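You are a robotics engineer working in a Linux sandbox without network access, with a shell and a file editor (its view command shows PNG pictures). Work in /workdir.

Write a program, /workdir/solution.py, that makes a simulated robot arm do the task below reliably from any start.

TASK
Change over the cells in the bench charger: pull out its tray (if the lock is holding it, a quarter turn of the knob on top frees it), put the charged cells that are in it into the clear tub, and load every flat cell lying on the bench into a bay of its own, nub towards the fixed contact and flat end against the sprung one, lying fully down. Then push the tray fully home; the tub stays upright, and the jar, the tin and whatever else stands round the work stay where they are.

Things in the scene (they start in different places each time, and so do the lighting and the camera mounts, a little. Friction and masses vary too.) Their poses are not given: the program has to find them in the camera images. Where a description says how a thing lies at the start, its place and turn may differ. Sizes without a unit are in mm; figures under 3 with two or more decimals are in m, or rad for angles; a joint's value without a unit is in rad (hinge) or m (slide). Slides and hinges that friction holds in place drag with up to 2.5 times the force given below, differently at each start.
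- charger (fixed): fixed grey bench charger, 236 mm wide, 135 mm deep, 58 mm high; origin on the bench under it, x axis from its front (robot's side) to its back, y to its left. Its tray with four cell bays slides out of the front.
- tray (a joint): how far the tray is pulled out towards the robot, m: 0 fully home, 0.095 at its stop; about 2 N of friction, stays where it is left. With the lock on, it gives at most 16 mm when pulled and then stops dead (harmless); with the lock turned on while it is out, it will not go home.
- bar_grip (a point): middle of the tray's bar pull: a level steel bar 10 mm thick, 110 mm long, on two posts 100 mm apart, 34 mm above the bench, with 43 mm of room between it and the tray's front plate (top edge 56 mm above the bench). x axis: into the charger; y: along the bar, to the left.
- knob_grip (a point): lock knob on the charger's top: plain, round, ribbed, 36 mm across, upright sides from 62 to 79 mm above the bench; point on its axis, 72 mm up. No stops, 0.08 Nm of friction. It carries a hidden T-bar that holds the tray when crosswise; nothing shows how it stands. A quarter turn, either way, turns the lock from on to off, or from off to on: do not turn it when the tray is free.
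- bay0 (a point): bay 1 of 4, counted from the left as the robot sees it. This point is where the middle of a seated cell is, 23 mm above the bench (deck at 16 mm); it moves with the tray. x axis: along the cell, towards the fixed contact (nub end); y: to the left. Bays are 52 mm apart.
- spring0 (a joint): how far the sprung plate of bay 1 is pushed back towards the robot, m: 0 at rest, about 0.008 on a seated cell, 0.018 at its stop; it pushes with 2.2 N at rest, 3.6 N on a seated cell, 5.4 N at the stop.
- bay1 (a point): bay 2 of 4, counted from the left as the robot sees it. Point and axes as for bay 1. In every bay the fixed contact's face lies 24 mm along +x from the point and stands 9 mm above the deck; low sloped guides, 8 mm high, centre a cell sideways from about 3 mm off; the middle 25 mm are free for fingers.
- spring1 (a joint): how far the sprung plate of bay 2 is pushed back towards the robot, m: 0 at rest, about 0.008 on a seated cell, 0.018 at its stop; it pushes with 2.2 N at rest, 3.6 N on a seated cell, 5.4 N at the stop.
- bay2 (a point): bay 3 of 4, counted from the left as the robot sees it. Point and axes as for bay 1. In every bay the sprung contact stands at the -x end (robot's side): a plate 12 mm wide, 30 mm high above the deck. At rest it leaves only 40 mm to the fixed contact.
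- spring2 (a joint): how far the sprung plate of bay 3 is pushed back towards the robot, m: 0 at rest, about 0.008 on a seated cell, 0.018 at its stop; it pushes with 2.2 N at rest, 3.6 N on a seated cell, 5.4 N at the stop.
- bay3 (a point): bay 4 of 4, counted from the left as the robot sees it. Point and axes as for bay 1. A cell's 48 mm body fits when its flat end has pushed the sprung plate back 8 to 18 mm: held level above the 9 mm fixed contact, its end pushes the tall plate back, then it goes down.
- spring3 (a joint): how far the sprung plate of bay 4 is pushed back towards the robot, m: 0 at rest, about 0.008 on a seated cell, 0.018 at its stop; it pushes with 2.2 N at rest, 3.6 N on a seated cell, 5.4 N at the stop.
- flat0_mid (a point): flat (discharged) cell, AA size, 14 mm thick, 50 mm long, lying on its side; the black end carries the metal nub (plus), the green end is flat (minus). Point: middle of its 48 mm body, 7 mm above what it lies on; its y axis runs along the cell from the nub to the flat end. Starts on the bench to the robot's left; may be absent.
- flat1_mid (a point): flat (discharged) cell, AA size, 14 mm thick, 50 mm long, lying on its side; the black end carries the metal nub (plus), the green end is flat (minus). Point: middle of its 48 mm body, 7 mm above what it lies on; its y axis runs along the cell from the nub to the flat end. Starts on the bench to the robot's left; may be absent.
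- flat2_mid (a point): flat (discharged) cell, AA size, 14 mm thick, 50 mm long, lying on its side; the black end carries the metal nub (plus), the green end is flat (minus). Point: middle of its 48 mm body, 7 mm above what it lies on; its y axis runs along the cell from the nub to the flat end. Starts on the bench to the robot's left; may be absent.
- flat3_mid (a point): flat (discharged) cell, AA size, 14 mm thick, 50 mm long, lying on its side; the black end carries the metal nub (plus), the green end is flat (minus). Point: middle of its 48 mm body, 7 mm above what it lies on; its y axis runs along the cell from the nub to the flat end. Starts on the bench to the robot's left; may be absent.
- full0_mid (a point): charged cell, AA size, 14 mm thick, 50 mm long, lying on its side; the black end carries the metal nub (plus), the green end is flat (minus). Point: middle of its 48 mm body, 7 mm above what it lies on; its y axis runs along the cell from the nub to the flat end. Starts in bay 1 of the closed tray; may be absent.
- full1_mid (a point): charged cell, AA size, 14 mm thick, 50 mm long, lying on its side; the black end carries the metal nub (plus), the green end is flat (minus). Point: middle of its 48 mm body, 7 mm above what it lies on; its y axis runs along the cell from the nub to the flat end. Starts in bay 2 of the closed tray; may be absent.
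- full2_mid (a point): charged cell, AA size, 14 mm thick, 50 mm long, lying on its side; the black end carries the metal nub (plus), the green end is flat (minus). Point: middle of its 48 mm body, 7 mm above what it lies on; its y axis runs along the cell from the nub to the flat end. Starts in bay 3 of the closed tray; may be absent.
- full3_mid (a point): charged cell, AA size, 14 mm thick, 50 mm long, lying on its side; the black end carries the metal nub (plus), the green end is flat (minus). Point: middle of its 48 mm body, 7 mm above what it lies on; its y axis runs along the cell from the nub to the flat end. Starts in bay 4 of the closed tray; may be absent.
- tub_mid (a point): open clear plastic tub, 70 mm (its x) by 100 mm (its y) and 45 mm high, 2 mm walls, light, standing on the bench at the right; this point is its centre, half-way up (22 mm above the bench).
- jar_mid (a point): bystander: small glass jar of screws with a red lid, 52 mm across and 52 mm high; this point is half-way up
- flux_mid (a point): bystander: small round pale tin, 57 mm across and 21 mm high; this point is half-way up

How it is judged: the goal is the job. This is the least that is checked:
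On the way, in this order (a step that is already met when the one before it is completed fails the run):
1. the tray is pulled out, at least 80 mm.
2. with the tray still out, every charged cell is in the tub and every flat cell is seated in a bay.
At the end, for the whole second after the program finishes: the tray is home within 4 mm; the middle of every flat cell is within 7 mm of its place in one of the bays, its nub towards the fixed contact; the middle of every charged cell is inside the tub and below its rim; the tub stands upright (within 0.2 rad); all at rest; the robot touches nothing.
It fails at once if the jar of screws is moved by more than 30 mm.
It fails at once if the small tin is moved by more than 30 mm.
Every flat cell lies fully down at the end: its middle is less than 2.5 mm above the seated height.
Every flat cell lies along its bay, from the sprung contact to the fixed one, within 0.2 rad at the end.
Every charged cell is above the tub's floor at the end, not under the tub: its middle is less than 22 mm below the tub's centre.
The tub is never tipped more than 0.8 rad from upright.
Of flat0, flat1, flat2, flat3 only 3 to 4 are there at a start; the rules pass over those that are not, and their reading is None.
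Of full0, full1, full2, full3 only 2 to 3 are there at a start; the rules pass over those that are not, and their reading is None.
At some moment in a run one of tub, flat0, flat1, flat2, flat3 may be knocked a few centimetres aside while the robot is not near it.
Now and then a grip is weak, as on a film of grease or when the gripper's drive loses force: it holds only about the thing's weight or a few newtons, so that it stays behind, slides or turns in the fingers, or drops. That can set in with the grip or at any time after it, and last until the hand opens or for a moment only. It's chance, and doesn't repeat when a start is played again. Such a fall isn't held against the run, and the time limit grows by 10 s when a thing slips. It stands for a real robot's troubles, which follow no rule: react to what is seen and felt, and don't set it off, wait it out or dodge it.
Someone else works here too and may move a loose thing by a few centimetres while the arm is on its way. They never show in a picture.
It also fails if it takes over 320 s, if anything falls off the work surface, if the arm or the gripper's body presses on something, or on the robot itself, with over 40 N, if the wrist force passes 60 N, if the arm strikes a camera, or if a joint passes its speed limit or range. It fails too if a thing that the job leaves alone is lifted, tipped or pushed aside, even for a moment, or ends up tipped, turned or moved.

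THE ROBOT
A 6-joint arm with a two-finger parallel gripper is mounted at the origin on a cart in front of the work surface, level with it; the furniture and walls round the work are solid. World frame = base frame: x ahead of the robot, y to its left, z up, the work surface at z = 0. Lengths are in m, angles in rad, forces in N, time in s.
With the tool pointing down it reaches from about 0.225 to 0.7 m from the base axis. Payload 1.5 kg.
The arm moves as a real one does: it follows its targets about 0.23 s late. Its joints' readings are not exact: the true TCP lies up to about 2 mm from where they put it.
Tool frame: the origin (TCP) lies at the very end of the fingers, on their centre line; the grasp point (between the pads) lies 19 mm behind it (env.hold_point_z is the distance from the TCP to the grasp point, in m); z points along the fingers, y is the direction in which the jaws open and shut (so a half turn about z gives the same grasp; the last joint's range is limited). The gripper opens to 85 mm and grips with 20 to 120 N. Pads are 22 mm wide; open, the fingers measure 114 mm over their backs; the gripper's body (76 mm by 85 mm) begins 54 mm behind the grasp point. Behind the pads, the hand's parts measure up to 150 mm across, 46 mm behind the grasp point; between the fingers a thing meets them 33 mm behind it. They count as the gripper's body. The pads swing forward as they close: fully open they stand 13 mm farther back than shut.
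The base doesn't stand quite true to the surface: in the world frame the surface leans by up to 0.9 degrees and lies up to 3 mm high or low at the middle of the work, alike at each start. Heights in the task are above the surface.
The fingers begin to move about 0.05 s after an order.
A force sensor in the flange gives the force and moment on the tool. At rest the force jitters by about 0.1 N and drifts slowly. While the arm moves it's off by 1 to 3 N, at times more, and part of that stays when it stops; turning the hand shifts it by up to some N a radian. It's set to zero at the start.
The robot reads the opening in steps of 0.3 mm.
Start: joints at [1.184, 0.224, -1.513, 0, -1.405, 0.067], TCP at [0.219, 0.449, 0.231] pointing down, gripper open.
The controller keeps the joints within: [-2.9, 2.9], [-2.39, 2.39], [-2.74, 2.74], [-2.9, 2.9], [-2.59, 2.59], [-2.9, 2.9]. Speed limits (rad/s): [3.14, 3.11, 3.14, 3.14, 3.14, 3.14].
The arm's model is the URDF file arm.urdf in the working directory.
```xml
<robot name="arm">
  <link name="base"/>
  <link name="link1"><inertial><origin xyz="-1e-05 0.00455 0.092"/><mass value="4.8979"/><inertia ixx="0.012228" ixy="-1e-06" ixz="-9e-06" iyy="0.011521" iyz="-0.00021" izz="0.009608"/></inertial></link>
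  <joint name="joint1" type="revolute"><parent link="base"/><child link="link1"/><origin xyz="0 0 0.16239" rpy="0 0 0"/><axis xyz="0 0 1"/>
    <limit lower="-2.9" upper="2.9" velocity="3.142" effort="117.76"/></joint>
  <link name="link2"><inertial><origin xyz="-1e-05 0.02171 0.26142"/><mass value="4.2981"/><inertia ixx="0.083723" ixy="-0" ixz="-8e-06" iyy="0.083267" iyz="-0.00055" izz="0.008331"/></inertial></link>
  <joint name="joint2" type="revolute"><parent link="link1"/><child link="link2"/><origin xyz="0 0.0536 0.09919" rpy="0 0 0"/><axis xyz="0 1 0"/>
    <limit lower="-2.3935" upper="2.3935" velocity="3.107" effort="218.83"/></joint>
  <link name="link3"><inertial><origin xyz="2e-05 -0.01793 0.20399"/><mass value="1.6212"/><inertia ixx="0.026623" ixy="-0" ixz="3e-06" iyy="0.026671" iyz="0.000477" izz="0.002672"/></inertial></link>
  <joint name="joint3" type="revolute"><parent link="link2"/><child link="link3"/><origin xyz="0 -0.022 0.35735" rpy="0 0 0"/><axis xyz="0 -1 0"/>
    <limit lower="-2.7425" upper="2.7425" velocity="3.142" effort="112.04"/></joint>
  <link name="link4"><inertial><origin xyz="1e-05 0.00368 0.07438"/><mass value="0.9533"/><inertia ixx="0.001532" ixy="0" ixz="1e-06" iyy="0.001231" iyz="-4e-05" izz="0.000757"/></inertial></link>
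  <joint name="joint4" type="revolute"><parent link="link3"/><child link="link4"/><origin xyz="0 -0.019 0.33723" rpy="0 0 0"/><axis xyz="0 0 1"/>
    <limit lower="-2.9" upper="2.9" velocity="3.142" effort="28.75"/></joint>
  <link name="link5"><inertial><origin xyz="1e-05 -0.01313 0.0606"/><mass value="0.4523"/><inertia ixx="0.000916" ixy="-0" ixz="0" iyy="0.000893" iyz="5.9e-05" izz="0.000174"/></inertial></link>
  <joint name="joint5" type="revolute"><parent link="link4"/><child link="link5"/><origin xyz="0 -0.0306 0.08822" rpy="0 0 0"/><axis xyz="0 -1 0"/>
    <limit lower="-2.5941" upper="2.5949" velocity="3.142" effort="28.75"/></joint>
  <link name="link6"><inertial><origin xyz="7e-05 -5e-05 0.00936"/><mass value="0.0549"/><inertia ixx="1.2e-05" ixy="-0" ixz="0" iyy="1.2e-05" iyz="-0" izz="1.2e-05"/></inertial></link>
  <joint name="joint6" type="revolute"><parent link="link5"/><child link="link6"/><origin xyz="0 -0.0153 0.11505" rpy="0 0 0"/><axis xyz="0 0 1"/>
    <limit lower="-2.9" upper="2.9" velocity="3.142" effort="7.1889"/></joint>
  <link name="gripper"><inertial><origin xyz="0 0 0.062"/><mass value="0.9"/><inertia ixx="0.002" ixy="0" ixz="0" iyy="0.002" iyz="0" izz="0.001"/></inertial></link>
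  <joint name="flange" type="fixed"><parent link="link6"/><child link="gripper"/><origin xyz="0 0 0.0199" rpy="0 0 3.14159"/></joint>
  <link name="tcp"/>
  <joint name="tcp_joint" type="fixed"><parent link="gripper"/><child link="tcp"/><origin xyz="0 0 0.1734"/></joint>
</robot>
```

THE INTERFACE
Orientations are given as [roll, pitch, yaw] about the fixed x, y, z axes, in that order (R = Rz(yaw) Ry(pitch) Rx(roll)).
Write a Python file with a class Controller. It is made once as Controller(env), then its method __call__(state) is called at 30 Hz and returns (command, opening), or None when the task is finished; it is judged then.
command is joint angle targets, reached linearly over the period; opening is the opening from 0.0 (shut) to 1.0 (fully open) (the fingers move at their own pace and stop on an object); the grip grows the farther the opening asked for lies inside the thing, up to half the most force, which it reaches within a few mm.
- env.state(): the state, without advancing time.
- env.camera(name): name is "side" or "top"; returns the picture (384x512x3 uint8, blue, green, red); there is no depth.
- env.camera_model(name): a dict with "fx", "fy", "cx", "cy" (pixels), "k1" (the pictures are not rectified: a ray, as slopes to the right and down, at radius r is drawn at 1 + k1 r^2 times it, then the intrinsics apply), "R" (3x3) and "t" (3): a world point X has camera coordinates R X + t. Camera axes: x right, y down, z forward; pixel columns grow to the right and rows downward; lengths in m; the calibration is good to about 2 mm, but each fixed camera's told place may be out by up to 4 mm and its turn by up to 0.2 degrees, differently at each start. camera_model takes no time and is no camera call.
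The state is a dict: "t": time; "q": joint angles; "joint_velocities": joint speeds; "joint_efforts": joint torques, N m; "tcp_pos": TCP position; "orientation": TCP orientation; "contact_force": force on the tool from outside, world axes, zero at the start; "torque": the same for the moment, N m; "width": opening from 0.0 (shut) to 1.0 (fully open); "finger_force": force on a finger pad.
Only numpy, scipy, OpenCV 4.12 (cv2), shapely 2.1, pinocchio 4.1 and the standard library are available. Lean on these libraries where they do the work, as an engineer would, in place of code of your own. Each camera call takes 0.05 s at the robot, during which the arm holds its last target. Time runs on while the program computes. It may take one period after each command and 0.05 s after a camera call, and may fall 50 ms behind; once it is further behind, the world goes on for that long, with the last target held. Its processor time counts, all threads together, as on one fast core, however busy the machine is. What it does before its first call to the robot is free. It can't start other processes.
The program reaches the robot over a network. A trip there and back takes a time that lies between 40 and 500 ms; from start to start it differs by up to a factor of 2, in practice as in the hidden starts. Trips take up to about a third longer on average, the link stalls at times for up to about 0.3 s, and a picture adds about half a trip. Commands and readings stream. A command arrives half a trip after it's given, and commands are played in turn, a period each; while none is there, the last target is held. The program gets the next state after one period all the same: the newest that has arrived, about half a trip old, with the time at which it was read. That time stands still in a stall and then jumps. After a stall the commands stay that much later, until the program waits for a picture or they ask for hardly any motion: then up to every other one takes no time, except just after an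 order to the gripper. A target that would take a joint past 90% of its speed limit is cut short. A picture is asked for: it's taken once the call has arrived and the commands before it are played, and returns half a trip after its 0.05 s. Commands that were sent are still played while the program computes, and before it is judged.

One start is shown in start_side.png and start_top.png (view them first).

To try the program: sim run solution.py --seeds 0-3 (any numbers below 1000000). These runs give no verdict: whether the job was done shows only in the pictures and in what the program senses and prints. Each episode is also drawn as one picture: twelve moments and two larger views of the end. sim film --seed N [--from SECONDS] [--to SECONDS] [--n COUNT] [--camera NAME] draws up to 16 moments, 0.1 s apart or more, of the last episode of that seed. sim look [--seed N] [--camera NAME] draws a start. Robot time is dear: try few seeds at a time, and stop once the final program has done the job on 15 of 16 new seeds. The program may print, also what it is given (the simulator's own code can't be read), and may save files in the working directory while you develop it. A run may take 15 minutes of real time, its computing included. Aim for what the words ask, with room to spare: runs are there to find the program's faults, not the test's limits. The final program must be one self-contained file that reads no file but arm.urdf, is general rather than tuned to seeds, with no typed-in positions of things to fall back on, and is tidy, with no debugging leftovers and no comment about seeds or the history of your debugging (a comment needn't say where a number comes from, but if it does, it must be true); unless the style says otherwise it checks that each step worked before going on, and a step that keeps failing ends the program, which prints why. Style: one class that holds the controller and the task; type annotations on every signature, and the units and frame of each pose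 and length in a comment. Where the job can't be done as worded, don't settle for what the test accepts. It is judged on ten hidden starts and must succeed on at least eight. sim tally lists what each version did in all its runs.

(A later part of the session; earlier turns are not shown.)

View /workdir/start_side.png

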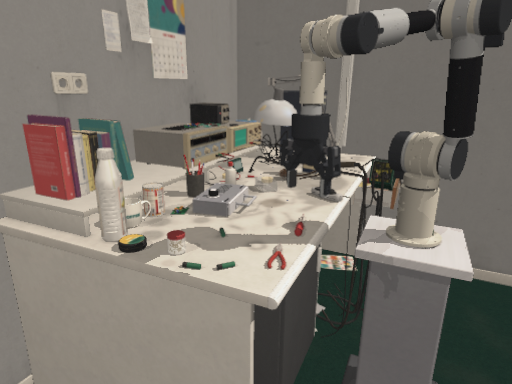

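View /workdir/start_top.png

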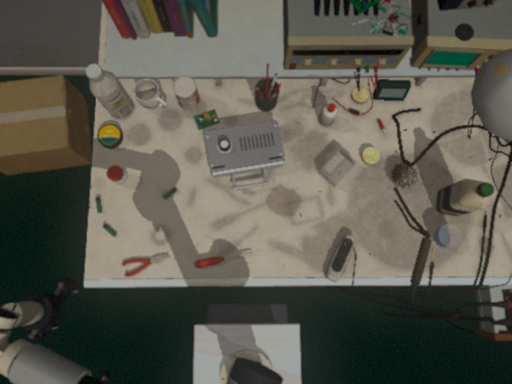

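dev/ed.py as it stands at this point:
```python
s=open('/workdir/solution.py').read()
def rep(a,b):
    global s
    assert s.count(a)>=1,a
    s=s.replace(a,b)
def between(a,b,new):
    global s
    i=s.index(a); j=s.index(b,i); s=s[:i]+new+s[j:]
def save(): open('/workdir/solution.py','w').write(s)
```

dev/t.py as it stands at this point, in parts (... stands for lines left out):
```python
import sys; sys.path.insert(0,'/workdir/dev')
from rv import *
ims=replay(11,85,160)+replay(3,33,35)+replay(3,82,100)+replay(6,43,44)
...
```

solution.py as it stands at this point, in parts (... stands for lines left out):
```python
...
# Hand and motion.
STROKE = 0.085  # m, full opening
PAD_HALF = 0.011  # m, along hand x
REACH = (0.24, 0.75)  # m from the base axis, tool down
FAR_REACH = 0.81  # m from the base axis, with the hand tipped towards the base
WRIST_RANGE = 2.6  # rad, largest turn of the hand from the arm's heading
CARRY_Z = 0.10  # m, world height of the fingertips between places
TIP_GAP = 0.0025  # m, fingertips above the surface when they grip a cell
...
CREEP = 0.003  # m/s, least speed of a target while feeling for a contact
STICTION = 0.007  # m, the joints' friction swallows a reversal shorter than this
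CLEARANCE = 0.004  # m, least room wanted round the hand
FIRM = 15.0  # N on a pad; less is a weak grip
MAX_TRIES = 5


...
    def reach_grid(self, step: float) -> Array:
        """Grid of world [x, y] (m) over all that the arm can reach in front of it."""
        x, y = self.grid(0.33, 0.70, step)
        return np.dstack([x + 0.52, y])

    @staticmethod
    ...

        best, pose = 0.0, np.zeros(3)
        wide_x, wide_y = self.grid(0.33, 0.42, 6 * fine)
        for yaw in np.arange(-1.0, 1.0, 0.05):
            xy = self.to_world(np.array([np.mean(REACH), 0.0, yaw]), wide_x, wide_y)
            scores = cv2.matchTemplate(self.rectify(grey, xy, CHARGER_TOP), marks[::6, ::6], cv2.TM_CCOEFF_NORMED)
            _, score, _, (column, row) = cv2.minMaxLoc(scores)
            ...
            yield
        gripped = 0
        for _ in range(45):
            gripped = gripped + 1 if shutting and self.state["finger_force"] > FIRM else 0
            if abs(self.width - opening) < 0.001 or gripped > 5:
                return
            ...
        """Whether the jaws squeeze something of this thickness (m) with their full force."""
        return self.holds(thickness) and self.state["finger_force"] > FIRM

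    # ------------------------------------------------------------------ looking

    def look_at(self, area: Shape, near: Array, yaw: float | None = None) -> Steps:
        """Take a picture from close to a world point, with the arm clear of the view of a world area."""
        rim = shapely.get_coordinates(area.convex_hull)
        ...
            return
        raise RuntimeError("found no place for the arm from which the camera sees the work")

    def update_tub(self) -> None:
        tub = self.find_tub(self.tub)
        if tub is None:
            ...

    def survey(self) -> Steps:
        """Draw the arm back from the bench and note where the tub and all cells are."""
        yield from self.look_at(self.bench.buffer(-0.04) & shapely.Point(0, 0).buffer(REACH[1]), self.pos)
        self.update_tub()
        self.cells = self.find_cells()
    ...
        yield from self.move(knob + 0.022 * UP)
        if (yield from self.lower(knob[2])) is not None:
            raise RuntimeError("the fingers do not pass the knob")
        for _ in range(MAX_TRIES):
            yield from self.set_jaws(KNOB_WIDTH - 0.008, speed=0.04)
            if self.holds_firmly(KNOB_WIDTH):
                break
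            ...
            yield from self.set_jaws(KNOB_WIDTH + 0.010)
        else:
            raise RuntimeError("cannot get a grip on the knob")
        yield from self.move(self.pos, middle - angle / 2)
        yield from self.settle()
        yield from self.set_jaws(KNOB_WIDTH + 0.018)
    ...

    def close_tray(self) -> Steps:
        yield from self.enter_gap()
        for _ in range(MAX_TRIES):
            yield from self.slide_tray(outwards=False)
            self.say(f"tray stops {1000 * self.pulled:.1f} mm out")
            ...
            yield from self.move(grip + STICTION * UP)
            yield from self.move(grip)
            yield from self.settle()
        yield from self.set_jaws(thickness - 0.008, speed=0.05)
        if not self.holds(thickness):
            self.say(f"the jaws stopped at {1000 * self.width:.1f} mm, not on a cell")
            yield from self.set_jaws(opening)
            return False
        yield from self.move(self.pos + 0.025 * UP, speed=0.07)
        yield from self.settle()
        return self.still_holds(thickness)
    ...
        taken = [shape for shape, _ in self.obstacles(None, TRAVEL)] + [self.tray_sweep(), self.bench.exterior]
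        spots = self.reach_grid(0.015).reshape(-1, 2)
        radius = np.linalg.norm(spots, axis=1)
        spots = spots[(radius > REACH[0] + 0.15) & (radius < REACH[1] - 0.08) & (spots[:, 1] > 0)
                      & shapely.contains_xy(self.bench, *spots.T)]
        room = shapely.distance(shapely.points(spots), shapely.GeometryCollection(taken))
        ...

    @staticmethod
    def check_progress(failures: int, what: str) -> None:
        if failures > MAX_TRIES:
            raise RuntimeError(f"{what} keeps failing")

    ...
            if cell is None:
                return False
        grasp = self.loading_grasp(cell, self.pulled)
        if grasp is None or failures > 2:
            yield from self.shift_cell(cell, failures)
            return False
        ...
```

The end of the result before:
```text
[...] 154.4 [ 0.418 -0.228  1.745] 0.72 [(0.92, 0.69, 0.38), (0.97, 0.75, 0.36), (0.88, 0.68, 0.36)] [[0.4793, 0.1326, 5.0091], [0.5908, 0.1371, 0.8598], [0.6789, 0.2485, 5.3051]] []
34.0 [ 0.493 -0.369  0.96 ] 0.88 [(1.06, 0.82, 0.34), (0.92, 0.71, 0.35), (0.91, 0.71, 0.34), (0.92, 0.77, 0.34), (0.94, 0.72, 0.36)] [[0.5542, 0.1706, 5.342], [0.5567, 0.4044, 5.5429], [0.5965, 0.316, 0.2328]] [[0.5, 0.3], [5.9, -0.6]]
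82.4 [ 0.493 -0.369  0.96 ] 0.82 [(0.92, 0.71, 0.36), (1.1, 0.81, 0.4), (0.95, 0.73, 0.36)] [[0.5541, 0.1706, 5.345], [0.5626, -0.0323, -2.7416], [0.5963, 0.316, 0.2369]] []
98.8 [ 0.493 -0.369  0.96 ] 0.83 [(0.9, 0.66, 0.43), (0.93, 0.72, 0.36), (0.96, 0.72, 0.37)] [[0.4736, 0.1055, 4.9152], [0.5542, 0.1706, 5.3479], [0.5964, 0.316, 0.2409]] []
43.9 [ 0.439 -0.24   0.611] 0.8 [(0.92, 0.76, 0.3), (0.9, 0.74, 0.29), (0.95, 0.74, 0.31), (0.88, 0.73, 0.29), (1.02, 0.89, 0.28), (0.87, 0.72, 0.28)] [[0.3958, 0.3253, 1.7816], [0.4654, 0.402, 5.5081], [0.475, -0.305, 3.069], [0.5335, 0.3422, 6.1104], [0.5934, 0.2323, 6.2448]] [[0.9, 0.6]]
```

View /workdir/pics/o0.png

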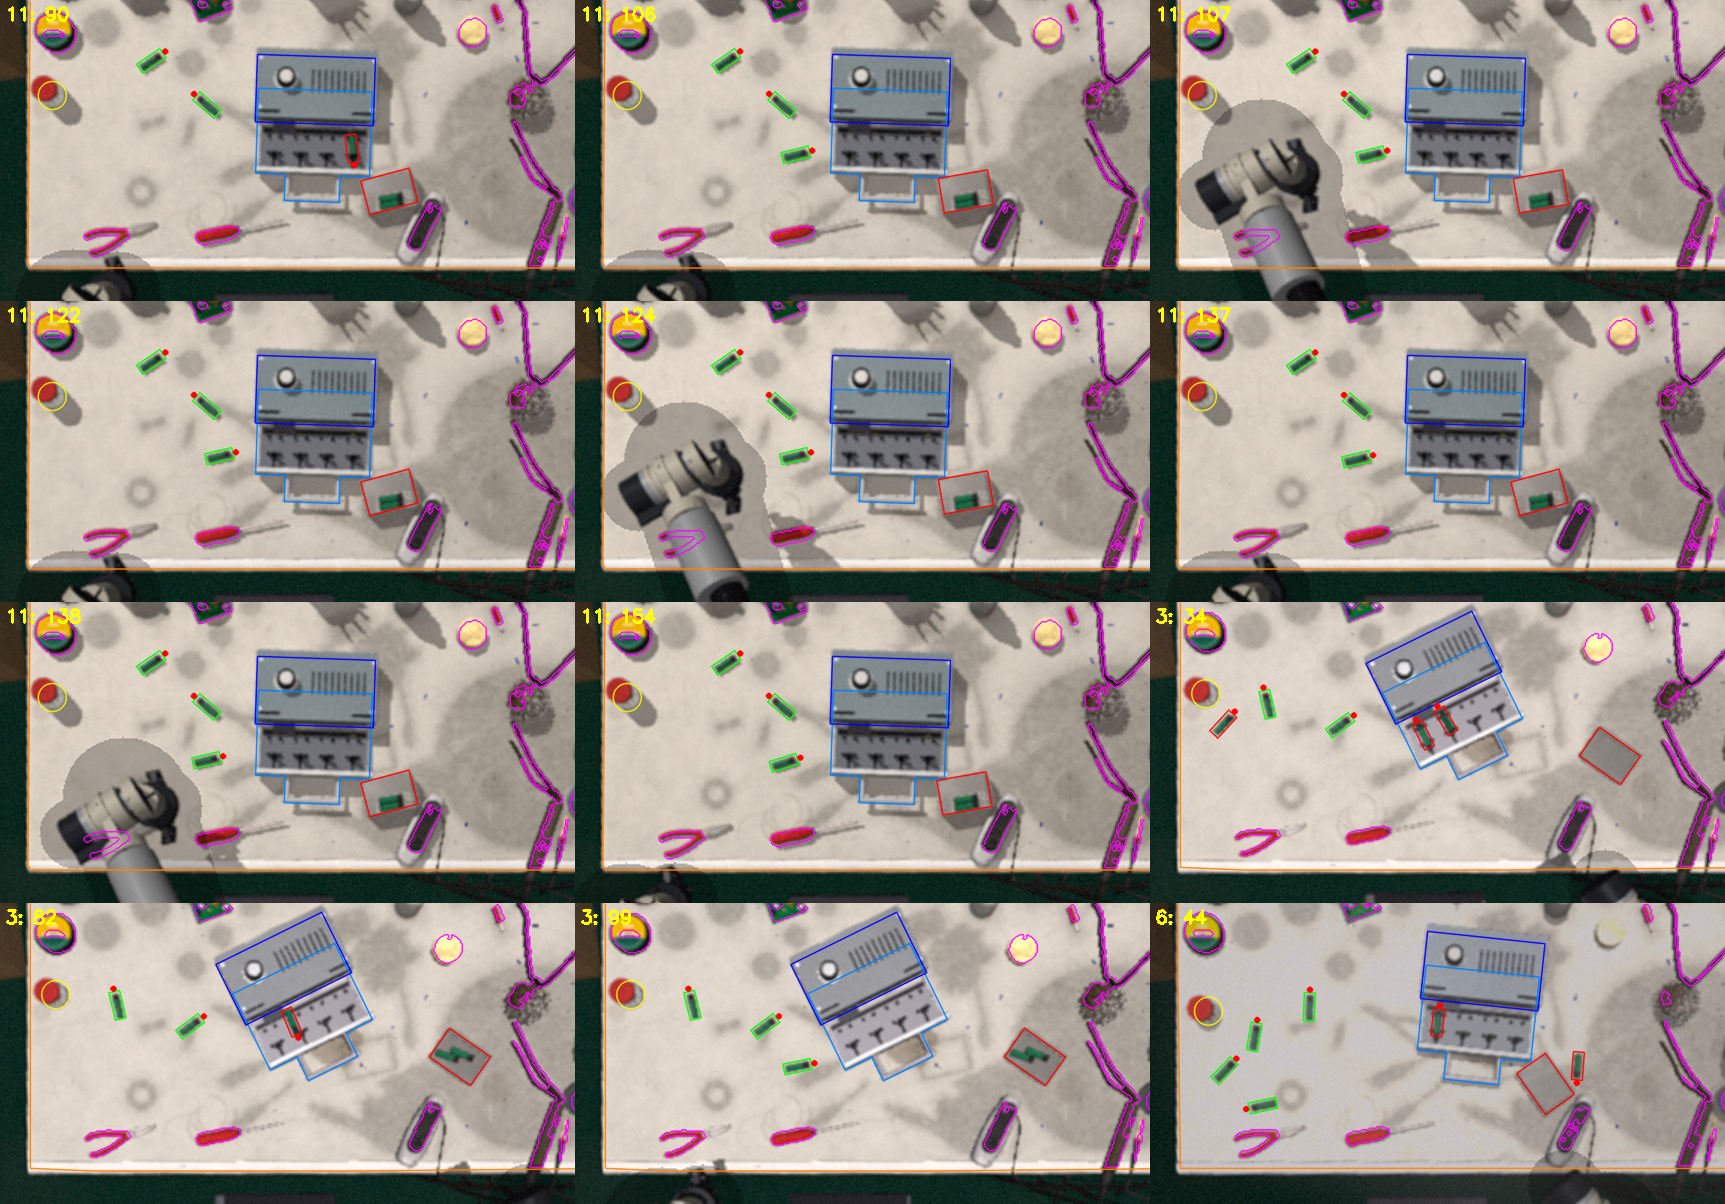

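```bash
cd /workdir; python3 - <<'E'
import sys; sys.path.insert(0,'/workdir/dev')
from ed import *
between("    def look_at","    def update_tub",'''    def viewpoint(self, area: Shape, near: Array) -> Array:
        """World [x, y] (m) for the hand, close to a world point, where the arm hides least of a world area."""
        rim = shapely.get_coordinates(area.convex_hull)
        view = np.zeros(self.hidden.shape, np.uint8)
        cv2.fillConvexPoly(view, self.project(np.c_[rim, np.zeros(len(rim))]).astype(np.int32), 1)
        spots = [radius * self.heading(angle)[:2] for radius in np.arange(0.27, REACH - 0.07, 0.03)
                 for angle in np.linspace(-1.0, 1.0, 29) if abs(radius * np.sin(angle)) < SIDE_LIMIT]
        spots.sort(key=lambda spot: np.linalg.norm(spot - near[:2]) + 0.3 * np.linalg.norm(spot - self.pos[:2]))
        best, least = self.pos[:2], np.inf
        for spot in spots:
            q = self.solve(np.r_[spot, CARRY_Z], self.hand_yaw(spot, self.yaw, np.pi))
            covered = np.inf if q is None else np.count_nonzero(self.arm_cover(q) & view)
            if covered < least:
                best, least = spot, covered
            if not covered:
                break
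        return best

    def look_at(self, area: Shape, near: Array, yaw: float) -> Steps:
        """Picture a world area with the hand close to a world point and, if the wrist allows, at yaw."""
        spot = self.viewpoint(area, near)
        heading = float(np.arctan2(spot[1], spot[0]))
        yield from self.travel(spot, heading + np.clip(yaw - heading, -WRIST_RANGE, WRIST_RANGE))
        yield from self.settle()
        self.take_picture()

''')
rep("buffer(REACH[1]), self.pos)","buffer(REACH[1]), self.pos, self.yaw)")
rep("REACH = (0.24, 0.75)  #","REACH = 0.75  #")
rep("REACH[1]","REACH"); rep("REACH[0] + 0.15","REACH / 2")
rep('''        for yaw in np.arange(-1.0, 1.0, 0.05):
            xy = self.to_world(np.array([np.mean(REACH), 0.0, yaw]), wide_x, wide_y)''','''        for yaw in np.arange(-1.0, 1.0, 0.05):
            xy = self.to_world(np.array([VIEW_MIDDLE, 0.0, yaw]), wide_x, wide_y)''')
rep("x + 0.52, y","x + VIEW_MIDDLE, y")
rep("WRIST_RANGE =","VIEW_MIDDLE = 0.52  # m, world x of the middle of the region that is searched in the pictures\nSIDE_LIMIT = 0.40  # m, largest world |y| at which the hand waits for a picture\nWRIST_RANGE =")
rep("FIRM = 15.0  # N on a pad; less is a weak grip","FIRM = 45.0  # N on a pad; less is a weak grip, a sound one gives 60")
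rep('self.state["finger_force"] > FIRM else','self.state["finger_force"] > 2 else')
rep('''    # ------------------------------------------------------------------ looking
''','''    def grip(self, thickness: float) -> Steps:
        """Shut on something of this thickness (m), afresh if the grip is weak. Returns whether it is held."""
        opening = self.opening
        for _ in range(MAX_TRIES):
            yield from self.set_jaws(thickness - 0.008, speed=0.05)
            if self.holds_firmly(thickness):
                return True
            weak = self.holds(thickness)
            self.say("the grip is weak" if weak else f"the jaws stopped at {1000 * self.width:.1f} mm")
            yield from self.set_jaws(opening)
            if not weak:
                break
        return False

    # ------------------------------------------------------------------ looking
''')
between("        for _ in range(MAX_TRIES):\n            yield from self.set_jaws(KNOB_WIDTH - 0.008","        yield from self.move(self.pos, middle",'''        if not (yield from self.grip(KNOB_WIDTH)):
            raise RuntimeError("cannot get a grip on the knob")
''')
between("        yield from self.set_jaws(thickness - 0.008, speed=0.05)\n        if not self.holds(thickness)","        yield from self.move(self.pos + 0.025 * UP",'''        if not (yield from self.grip(thickness)):
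            return False
''')
rep("if grasp is None or failures > 2:","if grasp is None or failures == MAX_TRIES - 1:  # or it keeps failing where it lies")
rep("        if failures > MAX_TRIES:","        if failures > 2 * MAX_TRIES:")
rep("MAX_TRIES = 5","MAX_TRIES = 4")
rep("failures == MAX_TRIES - 1:","failures == MAX_TRIES + 1:")
save()
E
cat solution.py
```

```text
"""Change over the cells in the bench charger.

The top camera finds the charger, the cells and the tub. The shut fingers then feel out the tray's
handle, which fixes the charger in the arm's own coordinates and corrects the camera. From there the
program looks, moves one cell and looks again, so a slip, a drop or a moved thing shows up in the
next picture and is dealt with like any other cell.

Units are m, rad, N and s unless noted. Frames:
  world    the arm's base: x ahead, y left, z up.
  charger  on the bench under the charger's middle: x to its back, y to its left, z up from the bench.
  hand     at the fingertips: x along the pads' width, y along the jaws' travel.
A "pose" is [x, y, yaw] in the world frame. A cell's pose is the middle of its body, with yaw pointing
to the nub; the tub's yaw lies along its long side; the hand's yaw is that of its x axis, tool down.
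The hand's "lean" tips its upper end towards its x axis.
"""
from collections.abc import Generator
from typing import Any

import cv2
import numpy as np
import pinocchio as pin
import shapely
from scipy.optimize import least_squares, linear_sum_assignment
from shapely import affinity

Array = np.ndarray
Shape = shapely.Geometry
Steps = Generator[None, None, Any]  # yields once per control period
Obstacle = tuple[Shape, float]  # outline (m, world) and height of its top above the bench (m)
Grasp = tuple[Array, float, float, float]  # hand pose, lean (rad), opening before (m), thickness held (m)

PERIOD = 1 / 30  # s
UP = np.array([0.0, 0.0, 1.0])  # world

# Charger and tray: m, charger frame, tray home.
CHARGER_HALF = (0.0675, 0.118)
CHARGER_TOP = 0.058
KNOB_XY = (0.009, 0.060)
KNOB_WIDTH, KNOB_GRIP_Z, KNOB_TOP = 0.036, 0.065, 0.082
PLATE_X, PLATE_THICKNESS, PLATE_HALF, PLATE_TOP = -0.075, 0.008, 0.114, 0.056  # x: front face
BAR_X, BAR_RADIUS, BAR_HALF, BAR_TOP = -0.123, 0.005, 0.055, 0.039
GAP_X, GAP_Z = -0.0965, 0.026  # where the shut fingers stand between bar and plate
TRAVEL = 0.095
DECK = 0.016
BAY_X = -0.017
BAY_YS = (0.078, 0.026, -0.026, -0.078)
SPRING_TOP = 0.046
SPRING_REST, SPRING_STOP = -0.016, -0.034  # x of the sprung plate's face from the bay's middle

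# Loose things: m, each in its own frame.
CELL_HALF, CELL_RADIUS = 0.024, 0.007
CELL_WIDTH = 2 * CELL_RADIUS
GREEN_HALF = 0.018  # half the length of the green sleeve, which begins at the flat end
SLEEVE_AREA = 2 * GREEN_HALF * CELL_WIDTH  # m^2, from above
SLEEVE_GREEN = 0.08  # least greenness of a sleeve, see greenness()
TUB_HALF, TUB_TOP = (0.050, 0.035), 0.045
JAR_RADIUS, JAR_TOP = 0.026, 0.052
CLUTTER_TOP = 0.025  # assumed for the tools that lie on the bench

# Hand and motion.
STROKE = 0.085  # m, full opening
PAD_HALF = 0.011  # m, along hand x
REACH = 0.75  # m from the base axis, tool down
FAR_REACH = 0.81  # m from the base axis, with the hand tipped towards the base
VIEW_MIDDLE = 0.52  # m, world x of the middle of the region that is searched in the pictures
SIDE_LIMIT = 0.40  # m, largest world |y| at which the hand waits for a picture
WRIST_RANGE = 2.6  # rad, largest turn of the hand from the arm's heading
CARRY_Z = 0.10  # m, world height of the fingertips between places
TIP_GAP = 0.0025  # m, fingertips above the surface when they grip a cell
GRIP_OFFSET = 0.004  # m, from a flat cell's middle towards its nub, so it sits back against the spring
CREEP = 0.003  # m/s, least speed of a target while feeling for a contact
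STICTION = 0.007  # m, the joints' friction swallows a reversal shorter than this
CLEARANCE = 0.004  # m, least room wanted round the hand
FIRM = 45.0  # N on a pad; less is a weak grip, a sound one gives 60
MAX_TRIES = 4


class Controller:
    """Streams joint targets while a generator steps through the job."""

    def __init__(self, env: Any) -> None:
        self.env = env
        self.model = pin.buildModelFromUrdf("arm.urdf")
        self.data = self.model.createData()
        self.tcp_frame = self.model.getFrameId("tcp")
        self.camera = {key: np.array(value, float) for key, value in env.camera_model("top").items()}
        self.state = env.state()
        self.q = np.array(self.state["q"])  # rad, joint targets
        self.pos = np.array(self.state["tcp_pos"])  # m, world, fingertip target
        self.yaw = float(self.state["orientation"][2])  # rad, world, hand target
        self.lean = 0.0  # rad, hand target
        self.opening = STROKE  # m, asked of the jaws
        self.picture = np.zeros((384, 512, 3), np.float32)
        self.hidden = np.zeros((384, 512), np.float32)  # 1 where the arm covers the picture
        self.charger = np.zeros(3)  # pose
        self.tub = np.zeros(3)  # pose
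        self.pulled = 0.0  # m, how far the tray is out
        self.bench_points: list[Array] = []  # m, world, the bench's surface as felt
        self.cell_info = []
        self.bench: Shape = shapely.Polygon()  # m, world
        self.bench_grey = 0.0
        self.green_in_tub = 0.0  # m^2 of sleeve last seen in the tub
        self.clutter: list[Obstacle] = []
        self.cells: list[Array] = []  # poses of the cells last seen outside the tub
        self.job = self.run()

    def __call__(self, state: dict[str, Any]) -> tuple[Array, float] | None:
        self.state = state
        try:
            next(self.job)
        except StopIteration:
            return None
        return self.q.copy(), self.opening / STROKE

    def say(self, text: str) -> None:
        print(f"{self.state['t']:6.1f} s  {text}")

    # ------------------------------------------------------------------ geometry

    @staticmethod
    def heading(yaw: float) -> Array:
        """Level unit vector, world frame."""
        return np.array([np.cos(yaw), np.sin(yaw), 0.0])

    @staticmethod
    def to_world(pose: Array, x: Any, y: Any) -> Array:
        """World [x, y] of points given in the pose's frame (m)."""
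        c, s = np.cos(pose[2]), np.sin(pose[2])
        return np.stack([pose[0] + c * x - s * y, pose[1] + s * x + c * y], axis=-1)

    @staticmethod
    def to_local(pose: Array, point: Array) -> Array:
        """[x, y] in the pose's frame of a world point (m)."""
        c, s = np.cos(pose[2]), np.sin(pose[2])
        return np.array([[c, s], [-s, c]]) @ (point[:2] - pose[:2])

    @staticmethod
    def placed(shape: Shape, pose: Array) -> Shape:
        """World outline of a shape given in the pose's frame (m)."""
        c, s = np.cos(pose[2]), np.sin(pose[2])
        return affinity.affine_transform(shape, [c, -s, s, c, pose[0], pose[1]])

    def rectangle(self, pose: Array, half_x: float, half_y: float) -> Shape:
        """World outline of a rectangle centred on the pose (m)."""
        return self.placed(shapely.box(-half_x, -half_y, half_x, half_y), pose)

    @staticmethod
    def wrist_turn(point: Array, yaw: float, period: float = 2 * np.pi) -> float:
        """Least turn (rad) from the arm's heading at a world point to a yaw that repeats with period."""
        return float((yaw - np.arctan2(point[1], point[0]) + period / 2) % period - period / 2)

    def hand_yaw(self, point: Array, yaw: float, period: float = 2 * np.pi) -> float:
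        """The equivalent of yaw (rad, world) that turns the wrist least at a world point."""
        return float(np.arctan2(point[1], point[0])) + self.wrist_turn(point, yaw, period)

    def bench_z(self, point: Array) -> float:
        """World height (m) of the bench at a world point: a plane through the touches, nearest first."""
        if not self.bench_points:
            return 0.0
        felt = np.array(self.bench_points)
        offsets = felt[:, :2] - point[:2]
        weights = 1 / (0.0003 + 0.004 * np.linalg.norm(offsets, axis=1))
        rows = np.c_[np.ones(len(felt)), offsets] * weights[:, None]
        nearly_level = np.array([[0.0, 100.0, 0.0], [0.0, 0.0, 100.0]])
        fit = np.linalg.lstsq(np.r_[rows, nearly_level], np.r_[felt[:, 2] * weights, 0, 0], rcond=None)
        return float(fit[0][0])

    def above(self, point: Array, height: float) -> Array:
        """World point at a height (m) above the bench over a world [x, y]."""
        return np.array([point[0], point[1], self.bench_z(point) + height])

    def on_charger(self, x: float, y: float, z: float) -> Array:
        """World point of a point in the charger frame (m)."""
        return self.above(self.to_world(self.charger, x, y), z)

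    def bay_pose(self, bay: int) -> Array:
        """Pose of a cell seated in the bay."""
        return np.r_[self.to_world(self.charger, BAY_X - self.pulled, BAY_YS[bay]), self.charger[2]]

    def bay_of(self, cell: Array) -> int | None:
        """The bay that a cell (pose) lies in, if any."""
        for bay in range(len(BAY_YS)):
            x, y = self.to_local(self.bay_pose(bay), cell)
            if abs(x) < 0.012 and abs(y) < 0.005 and abs(np.sin(cell[2] - self.charger[2])) < 0.2:
                return bay
        return None

    def deck_outline(self) -> Shape:
        """World outline of the tray's deck."""
        deck = shapely.box(PLATE_X - self.pulled, -PLATE_HALF, BAY_X + 0.031 - self.pulled, PLATE_HALF)
        return self.placed(deck, self.charger)

    def tray_sweep(self) -> Shape:
        """World outline of all that the tray and its handle pass over."""
        tray = shapely.box(PLATE_X - TRAVEL, -PLATE_HALF, 0, PLATE_HALF)
        handle = shapely.box(BAR_X - BAR_RADIUS - TRAVEL, -BAR_HALF, 0, BAR_HALF)
        return self.placed(tray | handle, self.charger)

    def support(self, point: Array) -> float:
        """Height above the bench (m) of what a thing at a world point lies on."""
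        spot = shapely.Point(point[:2])
        if self.rectangle(self.charger, *CHARGER_HALF).contains(spot):
            return CHARGER_TOP
        return DECK if self.deck_outline().contains(spot) else 0.0

    def obstacles(self, cell: Array | None, pulled: float) -> list[Obstacle]:
        """Everything but the given cell (pose), with the tray out by pulled (m)."""
        plate_x, bay_x, bar_x = PLATE_X - pulled, BAY_X - pulled, BAR_X - pulled
        parts = [
            (shapely.Point(KNOB_XY).buffer(KNOB_WIDTH / 2), KNOB_TOP),
            (shapely.box(plate_x, -PLATE_HALF, plate_x + PLATE_THICKNESS, PLATE_HALF), PLATE_TOP),
            (shapely.box(bar_x - BAR_RADIUS, -BAR_HALF, plate_x, BAR_HALF), BAR_TOP),
            (shapely.box(plate_x, -PLATE_HALF, 0, PLATE_HALF), DECK),
        ]
        parts += [(shapely.box(bay_x - 0.028, y - 0.006, bay_x + SPRING_REST, y + 0.006), SPRING_TOP)
                  for y in BAY_YS]
        found = [(self.placed(shape, self.charger), top) for shape, top in parts]
        found += [(self.rectangle(self.charger, *CHARGER_HALF), CHARGER_TOP),
                  (self.rectangle(self.tub, *TUB_HALF), TUB_TOP)]
        found += [(self.rectangle(other, CELL_HALF, CELL_RADIUS), self.support(other) + CELL_WIDTH)
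                  for other in self.cells if other is not cell]
        return found + self.clutter

    def hand_room(self, grasp: Grasp, tip_z: float, obstacles: list[Obstacle]) -> float:
        """Least room (m, negative if it overlaps) round the open hand with its tips tip_z (m) above the bench."""
        pose, lean, opening, _ = grasp
        layers = [(0.0, PAD_HALF, opening / 2 + 0.013),  # m, hand frame: height above the tips, half x, half y
                  (0.036, 0.015, opening / 2 + 0.024),
                  (0.044, 0.020, opening / 2 + 0.033),
                  (0.065, 0.038, 0.072)]
        slack = 0.010  # m, depth of overlap that can still be told apart
        room = 1.0
        for height, half_x, half_y in layers:
            middle = np.r_[self.to_world(pose, height * lean, 0.0), pose[2]]
            core = self.rectangle(middle, half_x - slack, half_y - slack)
            room = min([room, *(core.distance(shape) - slack for shape, top in obstacles if top > tip_z + height)])
        return room

    # ------------------------------------------------------------------ vision

    def project(self, points: Array) -> Array:
        """Pixels [column, row] of world points (m)."""
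        camera = self.camera
        rays = points @ camera["R"].T + camera["t"]
        slopes = rays[..., :2] / rays[..., 2:]
        slopes = slopes * (1 + camera["k1"] * np.sum(slopes**2, axis=-1, keepdims=True))
        return slopes * [camera["fx"], camera["fy"]] + [camera["cx"], camera["cy"]]

    def along_ray(self, point: Array, z: float) -> Array:
        """World point at height z (m) on the camera's ray through a world point."""
        eye = -self.camera["R"].T @ self.camera["t"]
        return eye + (point - eye) * (z - eye[2]) / (point[2] - eye[2])

    def rectify(self, image: Array, xy: Array, z: float) -> Array:
        """The image sampled at a grid of world [x, y] on the level z (m, world)."""
        pixels = self.project(np.dstack([xy, np.full(xy.shape[:2], z)])).astype(np.float32)
        return cv2.remap(image, pixels, None, cv2.INTER_LINEAR)

    @staticmethod
    def grid(half_x: float, half_y: float, step: float) -> tuple[Array, Array]:
        """Centred x and y coordinates (m); x grows with the row and y with the column."""
        rows, columns = round(half_x / step), round(half_y / step)
        x, y = np.mgrid[-rows:rows + 1, -columns:columns + 1] * step
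        return x, y

    def reach_grid(self, step: float) -> Array:
        """Grid of world [x, y] (m) over all that the arm can reach in front of it."""
        x, y = self.grid(0.33, 0.70, step)
        return np.dstack([x + VIEW_MIDDLE, y])

    @staticmethod
    def mask_of(shape: Shape, xy: Array) -> Array:
        """Which points of a regular world grid (m) lie inside the outer edge of a world outline."""
        mask = np.zeros(xy.shape[:2], np.uint8)
        corners = (shapely.get_coordinates(shape.exterior) - xy[0, 0]) / (xy[1, 1] - xy[0, 0])
        return cv2.fillPoly(mask, [np.round(corners[:, ::-1]).astype(np.int32)], 1) > 0

    def arm_cover(self, q: Array) -> Array:
        """Mask of the pixels that the arm may hide at joint angles q (rad)."""
        pin.framesForwardKinematics(self.model, self.data, q)
        joints = [self.data.oMi[i].translation for i in range(1, 7)]
        tip = self.data.oMf[self.tcp_frame].translation
        wrist = self.data.oMi[5]
        limbs = [(joints[1], joints[2], 0.08), (joints[2], joints[4], 0.065),  # m: ends (world), radius
                 (wrist.act(np.array([0.0, 0.085, 0.0])), wrist.act(np.array([0.0, -0.02, 0.0])), 0.05),
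                 (joints[4], tip + 0.12 * UP, 0.05), (tip + 0.09 * UP, tip + 0.08 * UP, 0.07),
                 (tip + 0.05 * UP, tip, 0.035)]
        mask = np.zeros(self.hidden.shape, np.uint8)
        for start, end, radius in limbs:
            depth = min((self.camera["R"] @ point + self.camera["t"])[2] for point in (start, end))
            first, last = self.project(np.array([start, end])).astype(int).tolist()
            cv2.line(mask, first, last, 1, int(2 * radius * self.camera["fx"] / depth))
< truncated lines 293-846 >
...f.move(surface + (0.020 + dip) * UP)
        if height_known and not dip:
            contact = yield from self.lower(surface[2] + TIP_GAP)
        else:
            contact = yield from self.touch(-UP, 0.035, clear=(0.0, 0.016))
        if contact is not None:
            felt = contact + (swing - dip) * UP
            if felt[2] - surface[2] > 0.010:
                self.say(f"the fingers landed on something {1000 * (felt[2] - surface[2]):.0f} mm high")
                return False
            if not height_known and not dip:
                self.bench_points.append(felt - support * UP)
            grip = felt + max(TIP_GAP, dip + 0.0008) * UP
            yield from self.move(grip + STICTION * UP)
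            yield from self.move(grip)
            yield from self.settle()
        if not (yield from self.grip(thickness)):
            return False
        yield from self.move(self.pos + 0.025 * UP, speed=0.07)
        yield from self.settle()
        return self.still_holds(thickness)

    def still_holds(self, thickness: float = CELL_WIDTH) -> bool:
        """Whether a cell is still in the jaws, gripped across thickness (m); says so if not."""
        if not self.holds(thickness):
            self.say("the cell slipped out of the fingers")
        return self.holds(thickness)

    def free_spot(self, near: Array) -> Array:
        """World [x, y] (m) of clear bench on the left, as close to a world point as will do."""
        taken = [shape for shape, _ in self.obstacles(None, TRAVEL)] + [self.tray_sweep(), self.bench.exterior]
        spots = self.reach_grid(0.015).reshape(-1, 2)
        radius = np.linalg.norm(spots, axis=1)
        spots = spots[(radius > REACH / 2) & (radius < REACH - 0.08) & (spots[:, 1] > 0)
                      & shapely.contains_xy(self.bench, *spots.T)]
        room = shapely.distance(shapely.points(spots), shapely.GeometryCollection(taken))
        return spots[np.argmax(np.minimum(room, 0.075) - 0.05 * np.linalg.norm(spots - near[:2], axis=1))]

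    def let_go(self, thickness: float = CELL_WIDTH) -> Steps:
        """Lower the held cell onto the bench below the hand and release it from thickness (m)."""
        bench = self.bench_z(self.pos)
        contact = yield from self.touch(-UP, self.pos[2] - bench + 0.005, clear=(0.0, self.pos[2] - bench - 0.006))
        yield from self.set_jaws(thickness + 0.012, speed=0.04)
        if contact is not None and contact[2] > bench + 0.018:  # it hung down and may stand on end: tip it over
            yield from self.move(self.pos + 0.025 * self.heading(self.yaw + np.pi / 2), speed=0.05)

    def set_down(self, thickness: float = CELL_WIDTH) -> Steps:
        """Lay the held cell on clear bench, across the arm's heading so that either end is easy to turn to."""
        spot = self.free_spot(self.pos)
        across = np.pi / 2 if thickness == CELL_WIDTH else 0.0
        heading = float(np.arctan2(spot[1], spot[0]))
        yield from self.travel(spot, heading + across * np.sign(self.yaw - heading))
        if self.still_holds(thickness):
            yield from self.move(self.above(spot, 0.035))
            yield from self.let_go(thickness)

    def shift_cell(self, cell: Array, failures: int) -> Steps:
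        """Move a cell (pose) that lies awkwardly to clear bench."""
        self.say("moving a cell to clear bench")
        grasp = self.any_grasp(cell, failures)
        if (yield from self.pick(cell, grasp)):
            yield from self.set_down(grasp[3])

    def look_again(self, cell: Array) -> Steps:
        """Look from close by just before a grasp. Returns the cell's fresh pose, or None if it has gone."""
        for _ in range(MAX_TRIES):
            yield from self.look_at(shapely.Point(cell[:2]).buffer(0.045), cell, self.hand_yaw(cell, cell[2]))
            self.update_cells()
            gaps = [np.linalg.norm(other[:2] - cell[:2]) for other in self.cells]
            if min(gaps, default=np.inf) > 0.06:
                break
            cell = self.cells[int(np.argmin(gaps))]
            if min(gaps) < 0.012:
                return cell
            self.say("the cell has been moved")
        self.say("the cell is no longer where it was")
        return None

    def drop_in_tub(self, thickness: float, aside: float) -> Steps:
        """Let the cell held across thickness (m) go just inside the tub, aside (m, tub frame) of its long axis.

        Returns whether that went to plan.
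        """
        turn = 0.0 if thickness == CELL_WIDTH else np.pi / 2
        for tries_left in reversed(range(MAX_TRIES)):
            for _ in range(MAX_TRIES):
                before = self.tub
                area = self.rectangle(before, *TUB_HALF).buffer(0.02)
                yield from self.look_at(area, before, self.hand_yaw(before, before[2] + turn, np.pi))
                self.update_tub()
                if np.linalg.norm(self.tub[:2] - before[:2]) < 0.012:
                    break
                self.say("the tub has been moved")
            if not self.still_holds(thickness):
                return False
            spot = self.to_world(self.tub, 0.0, aside)
            yield from self.travel(spot, self.hand_yaw(spot, self.tub[2] + turn, np.pi))
            yield from self.move(self.above(spot, TUB_TOP + 0.010))
            contact = yield from self.lower(self.above(self.tub, TUB_TOP - 0.011)[2])
            if contact is None or contact[2] < self.above(self.tub, TUB_TOP - 0.005)[2] or not tries_left:
                held = self.still_holds(thickness)
                yield from self.set_jaws(thickness + 0.008)
                return held and contact is None
            self.say("touched something on the way into the tub")

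    def insert(self, bay: int) -> Steps:
        """Seat the held cell in a bay. Returns whether it was then felt lying fully down."""
        seat = self.bay_pose(bay)
        back = self.heading(seat[2])
        level = DECK + 0.014 + TIP_GAP  # fingertips above the bench with the cell clear of the fixed contact
        start = self.to_world(seat, SPRING_REST + CELL_HALF + GRIP_OFFSET + 0.008, 0.0)
        yield from self.travel(start, seat[2])
        if not self.still_holds():
            return False
        yield from self.move(self.above(start, SPRING_TOP + 0.002))
        if (yield from self.lower(self.above(start, level)[2])) is not None:
            self.say("the cell is not level in the fingers")
            yield from self.set_down()
            return False

        # The spring's stop tells where the flat end is in the fingers.
        stop = yield from self.touch(-back, 0.033, force=9.0)
        offset = None if stop is None else self.to_local(seat, stop)[0] - SPRING_STOP - CELL_HALF
        if offset is None or not -0.002 < offset < 0.011:
            self.say("the cell has slid in the fingers")
            yield from self.move(self.above(start, level), speed=0.04)
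            yield from self.set_down()
            return False
        x = float(np.clip(0.0, offset - 0.0085, offset - 0.0015))  # fingers between the guides if the cell fits so
        if x - self.to_local(seat, stop)[0] < 0.7 * STICTION:
            yield from self.move(self.above(self.to_world(seat, x + STICTION, 0.0), level), speed=0.03)
        yield from self.move(self.above(self.to_world(seat, x, 0.0), level), speed=0.03)
        down = yield from self.touch(-UP, level - DECK + 0.004, force=6.0, clear=(0.0, 0.005))
        self.say(f"DBG offset {1000*offset:.1f} down {None if down is None else np.round(1000*np.r_[self.to_local(seat,down),down[2]-self.above(seat, DECK)[2]],1)}")
        yield from self.set_jaws(CELL_WIDTH + 0.012, speed=0.025)
        return (yield from self.press(bay))

    def press(self, bay: int) -> Steps:
        """Press the cell in a bay down with shut fingers. Returns whether its top is at the seated height."""
        seat = self.bay_pose(bay)
        top = self.above(seat, DECK + CELL_WIDTH)
        yield from self.move(top + 0.010 * UP)
        yield from self.settle()
        yield from self.set_jaws(0.0)
        contact = yield from self.touch(-UP, 0.016, force=6.0, clear=(0.0, 0.006))
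        if contact is None:
            self.say(f"bay {bay + 1} is empty")
            return False
        self.say(f"the cell in bay {bay + 1} stands {1000 * (contact[2] - top[2]):+.1f} mm from the seated height")
        return bool(abs(contact[2] - top[2]) < 0.002)

    # ------------------------------------------------------------------ the job

    @staticmethod
    def check_progress(failures: int, what: str) -> None:
        if failures > 2 * MAX_TRIES:
            raise RuntimeError(f"{what} keeps failing")

    def in_the_way(self) -> list[Array]:
        """Poses of the cells that the tray would hit, or leave too little room to grip."""
        return [cell for cell in self.cells
                if self.tray_sweep().distance(self.rectangle(cell, CELL_HALF, CELL_RADIUS)) < 0.008
                or (self.loading_grasp(cell, 0.0) and not self.loading_grasp(cell, TRAVEL))]

    def clear_the_way(self) -> Steps:
        yield from self.survey()
        failures = 0
        while blocking := self.in_the_way():
            self.check_progress(failures, "clearing the tray's way")
            cell = yield from self.look_again(min(blocking, key=lambda other: other[1]))
            if cell is not None:
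                yield from self.shift_cell(cell, failures)
            yield from self.survey()
            failures = failures + 1 if len(self.in_the_way()) >= len(blocking) else 0

    def charged_cells(self, flats: list[Array]) -> list[Array]:
        """Poses of the cells that are not flat ones. They look alike, so flats (poses) are followed by place."""
        on_bench = [cell for cell in self.cells if self.support(cell) == 0]
        gaps = np.array([[np.linalg.norm(flat[:2] - cell[:2]) for cell in on_bench] for flat in flats])
        for flat, cell in zip(*linear_sum_assignment(gaps.reshape(len(flats), len(on_bench)))):
            if gaps[flat, cell] < 0.2:
                flats[flat] = on_bench[cell]
        return [cell for cell in self.cells if not any(cell is flat for flat in flats)]

    def unload(self) -> Steps:
        """Put the charged cells into the tub, ending with a survey that shows none outside it."""
        flats = list(self.cells)
        yield from self.survey()
        charged = self.charged_cells(flats)
        count, failures = len(charged), 0
        while charged:
            self.say(f"{len(charged)} of {count} charged cells to go")
            self.check_progress(failures, "putting a charged cell into the tub")
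            charged.sort(key=lambda other: (self.bay_of(other) is not None, other[1]))
            for number, cell in enumerate(charged, count - len(charged)):
                grasp = self.any_grasp(cell, failures)
                aside = 0.004 * (-1)**number  # so that it rolls off the one before
                if not ((yield from self.pick(cell, grasp)) and (yield from self.drop_in_tub(grasp[3], aside))):
                    break
            yield from self.survey()
            before, charged = len(charged), self.charged_cells(flats)
            failures = failures + 1 if len(charged) >= before else 0
        self.say(f"{count} charged cells taken out, {self.green_in_tub / SLEEVE_AREA:.1f} sleeves show in the tub")
        if count and self.green_in_tub < 0.5 * SLEEVE_AREA:
            raise RuntimeError("the charged cells are not in the tub")

    def seated_in(self, cell: Array) -> int | None:
        """The bay in which a cell (pose) is seen lying right, nub to the fixed contact, if any."""
        bay = self.bay_of(cell)
        if bay is None or np.cos(cell[2] - self.charger[2]) < 0:
            return None
        return bay if abs(self.to_local(self.bay_pose(bay), cell)[0]) < 0.005 else None

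    def load(self, count: int) -> Steps:
        """Seat count flat cells, starting from a fresh survey. A cell counts once it is both felt and seen."""
        pressed: set[int] = set()
        failures = 0
        while True:
            pressed &= {self.seated_in(cell) for cell in self.cells}
            self.say(f"{len(pressed)} of {count} flat cells seated")
            if len(pressed) == len(self.cells) >= count:
                return
            self.check_progress(failures, "loading a flat cell" if len(self.cells) >= count else "finding a cell")
            failures += 1
            while loose := [cell for cell in self.cells if self.seated_in(cell) not in pressed]:
                free = [bay for bay in range(len(BAY_YS)) if bay not in pressed]
                if not free:
                    raise RuntimeError("there are more flat cells than bays")
                cell = max(loose, key=lambda other: (self.support(other), bool(self.loading_grasp(other, self.pulled))))
                if not (yield from self.load_cell(cell, free[-1], failures - 1)):
                    break
                pressed.add(free[-1])
                self.cells.append(self.bay_pose(free[-1]))
                failures = 1
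            yield from self.survey()

    def load_cell(self, cell: Array, bay: int, failures: int) -> Steps:
        """Take a cell (pose) to a bay, or first to clear bench. Returns whether it is seated."""
        if self.support(cell) == 0:
            cell = yield from self.look_again(cell)
            if cell is None:
                return False
        grasp = self.loading_grasp(cell, self.pulled)
        if grasp is None or failures == MAX_TRIES + 1:  # or it keeps failing where it lies
            yield from self.shift_cell(cell, failures)
            return False
        if not (yield from self.pick(cell, grasp)):
            return False
        if not self.holds_firmly(CELL_WIDTH):
            self.say("the grip has gone weak: putting the cell back")
            yield from self.let_go()
            return False
        return (yield from self.insert(bay))

    def change_cells(self) -> Steps:
        self.take_picture(frames=2)
        self.bench, self.bench_grey = self.find_bench()
        self.charger = self.find_charger()
        tub = self.find_tub()
        if tub is None:
            raise RuntimeError("the tub is not in the picture")
        self.tub = tub
        yield from self.feel_charger()
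        self.update_tub()  # still the first picture, but the camera is now corrected
        self.cells = self.find_cells(REACH)
        self.clutter = self.find_clutter()
        count = len(self.cells)
        self.say(f"{count} flat cells on the bench")
        yield from self.open_tray()
        yield from self.unload()
        yield from self.load(count)
        yield from self.close_tray()

    def run(self) -> Steps:
        try:
            yield from self.change_cells()
            self.say("done")
        except RuntimeError as error:
            self.say(f"stopped: {error}")
        yield from self.rise()
        yield from self.settle()
```

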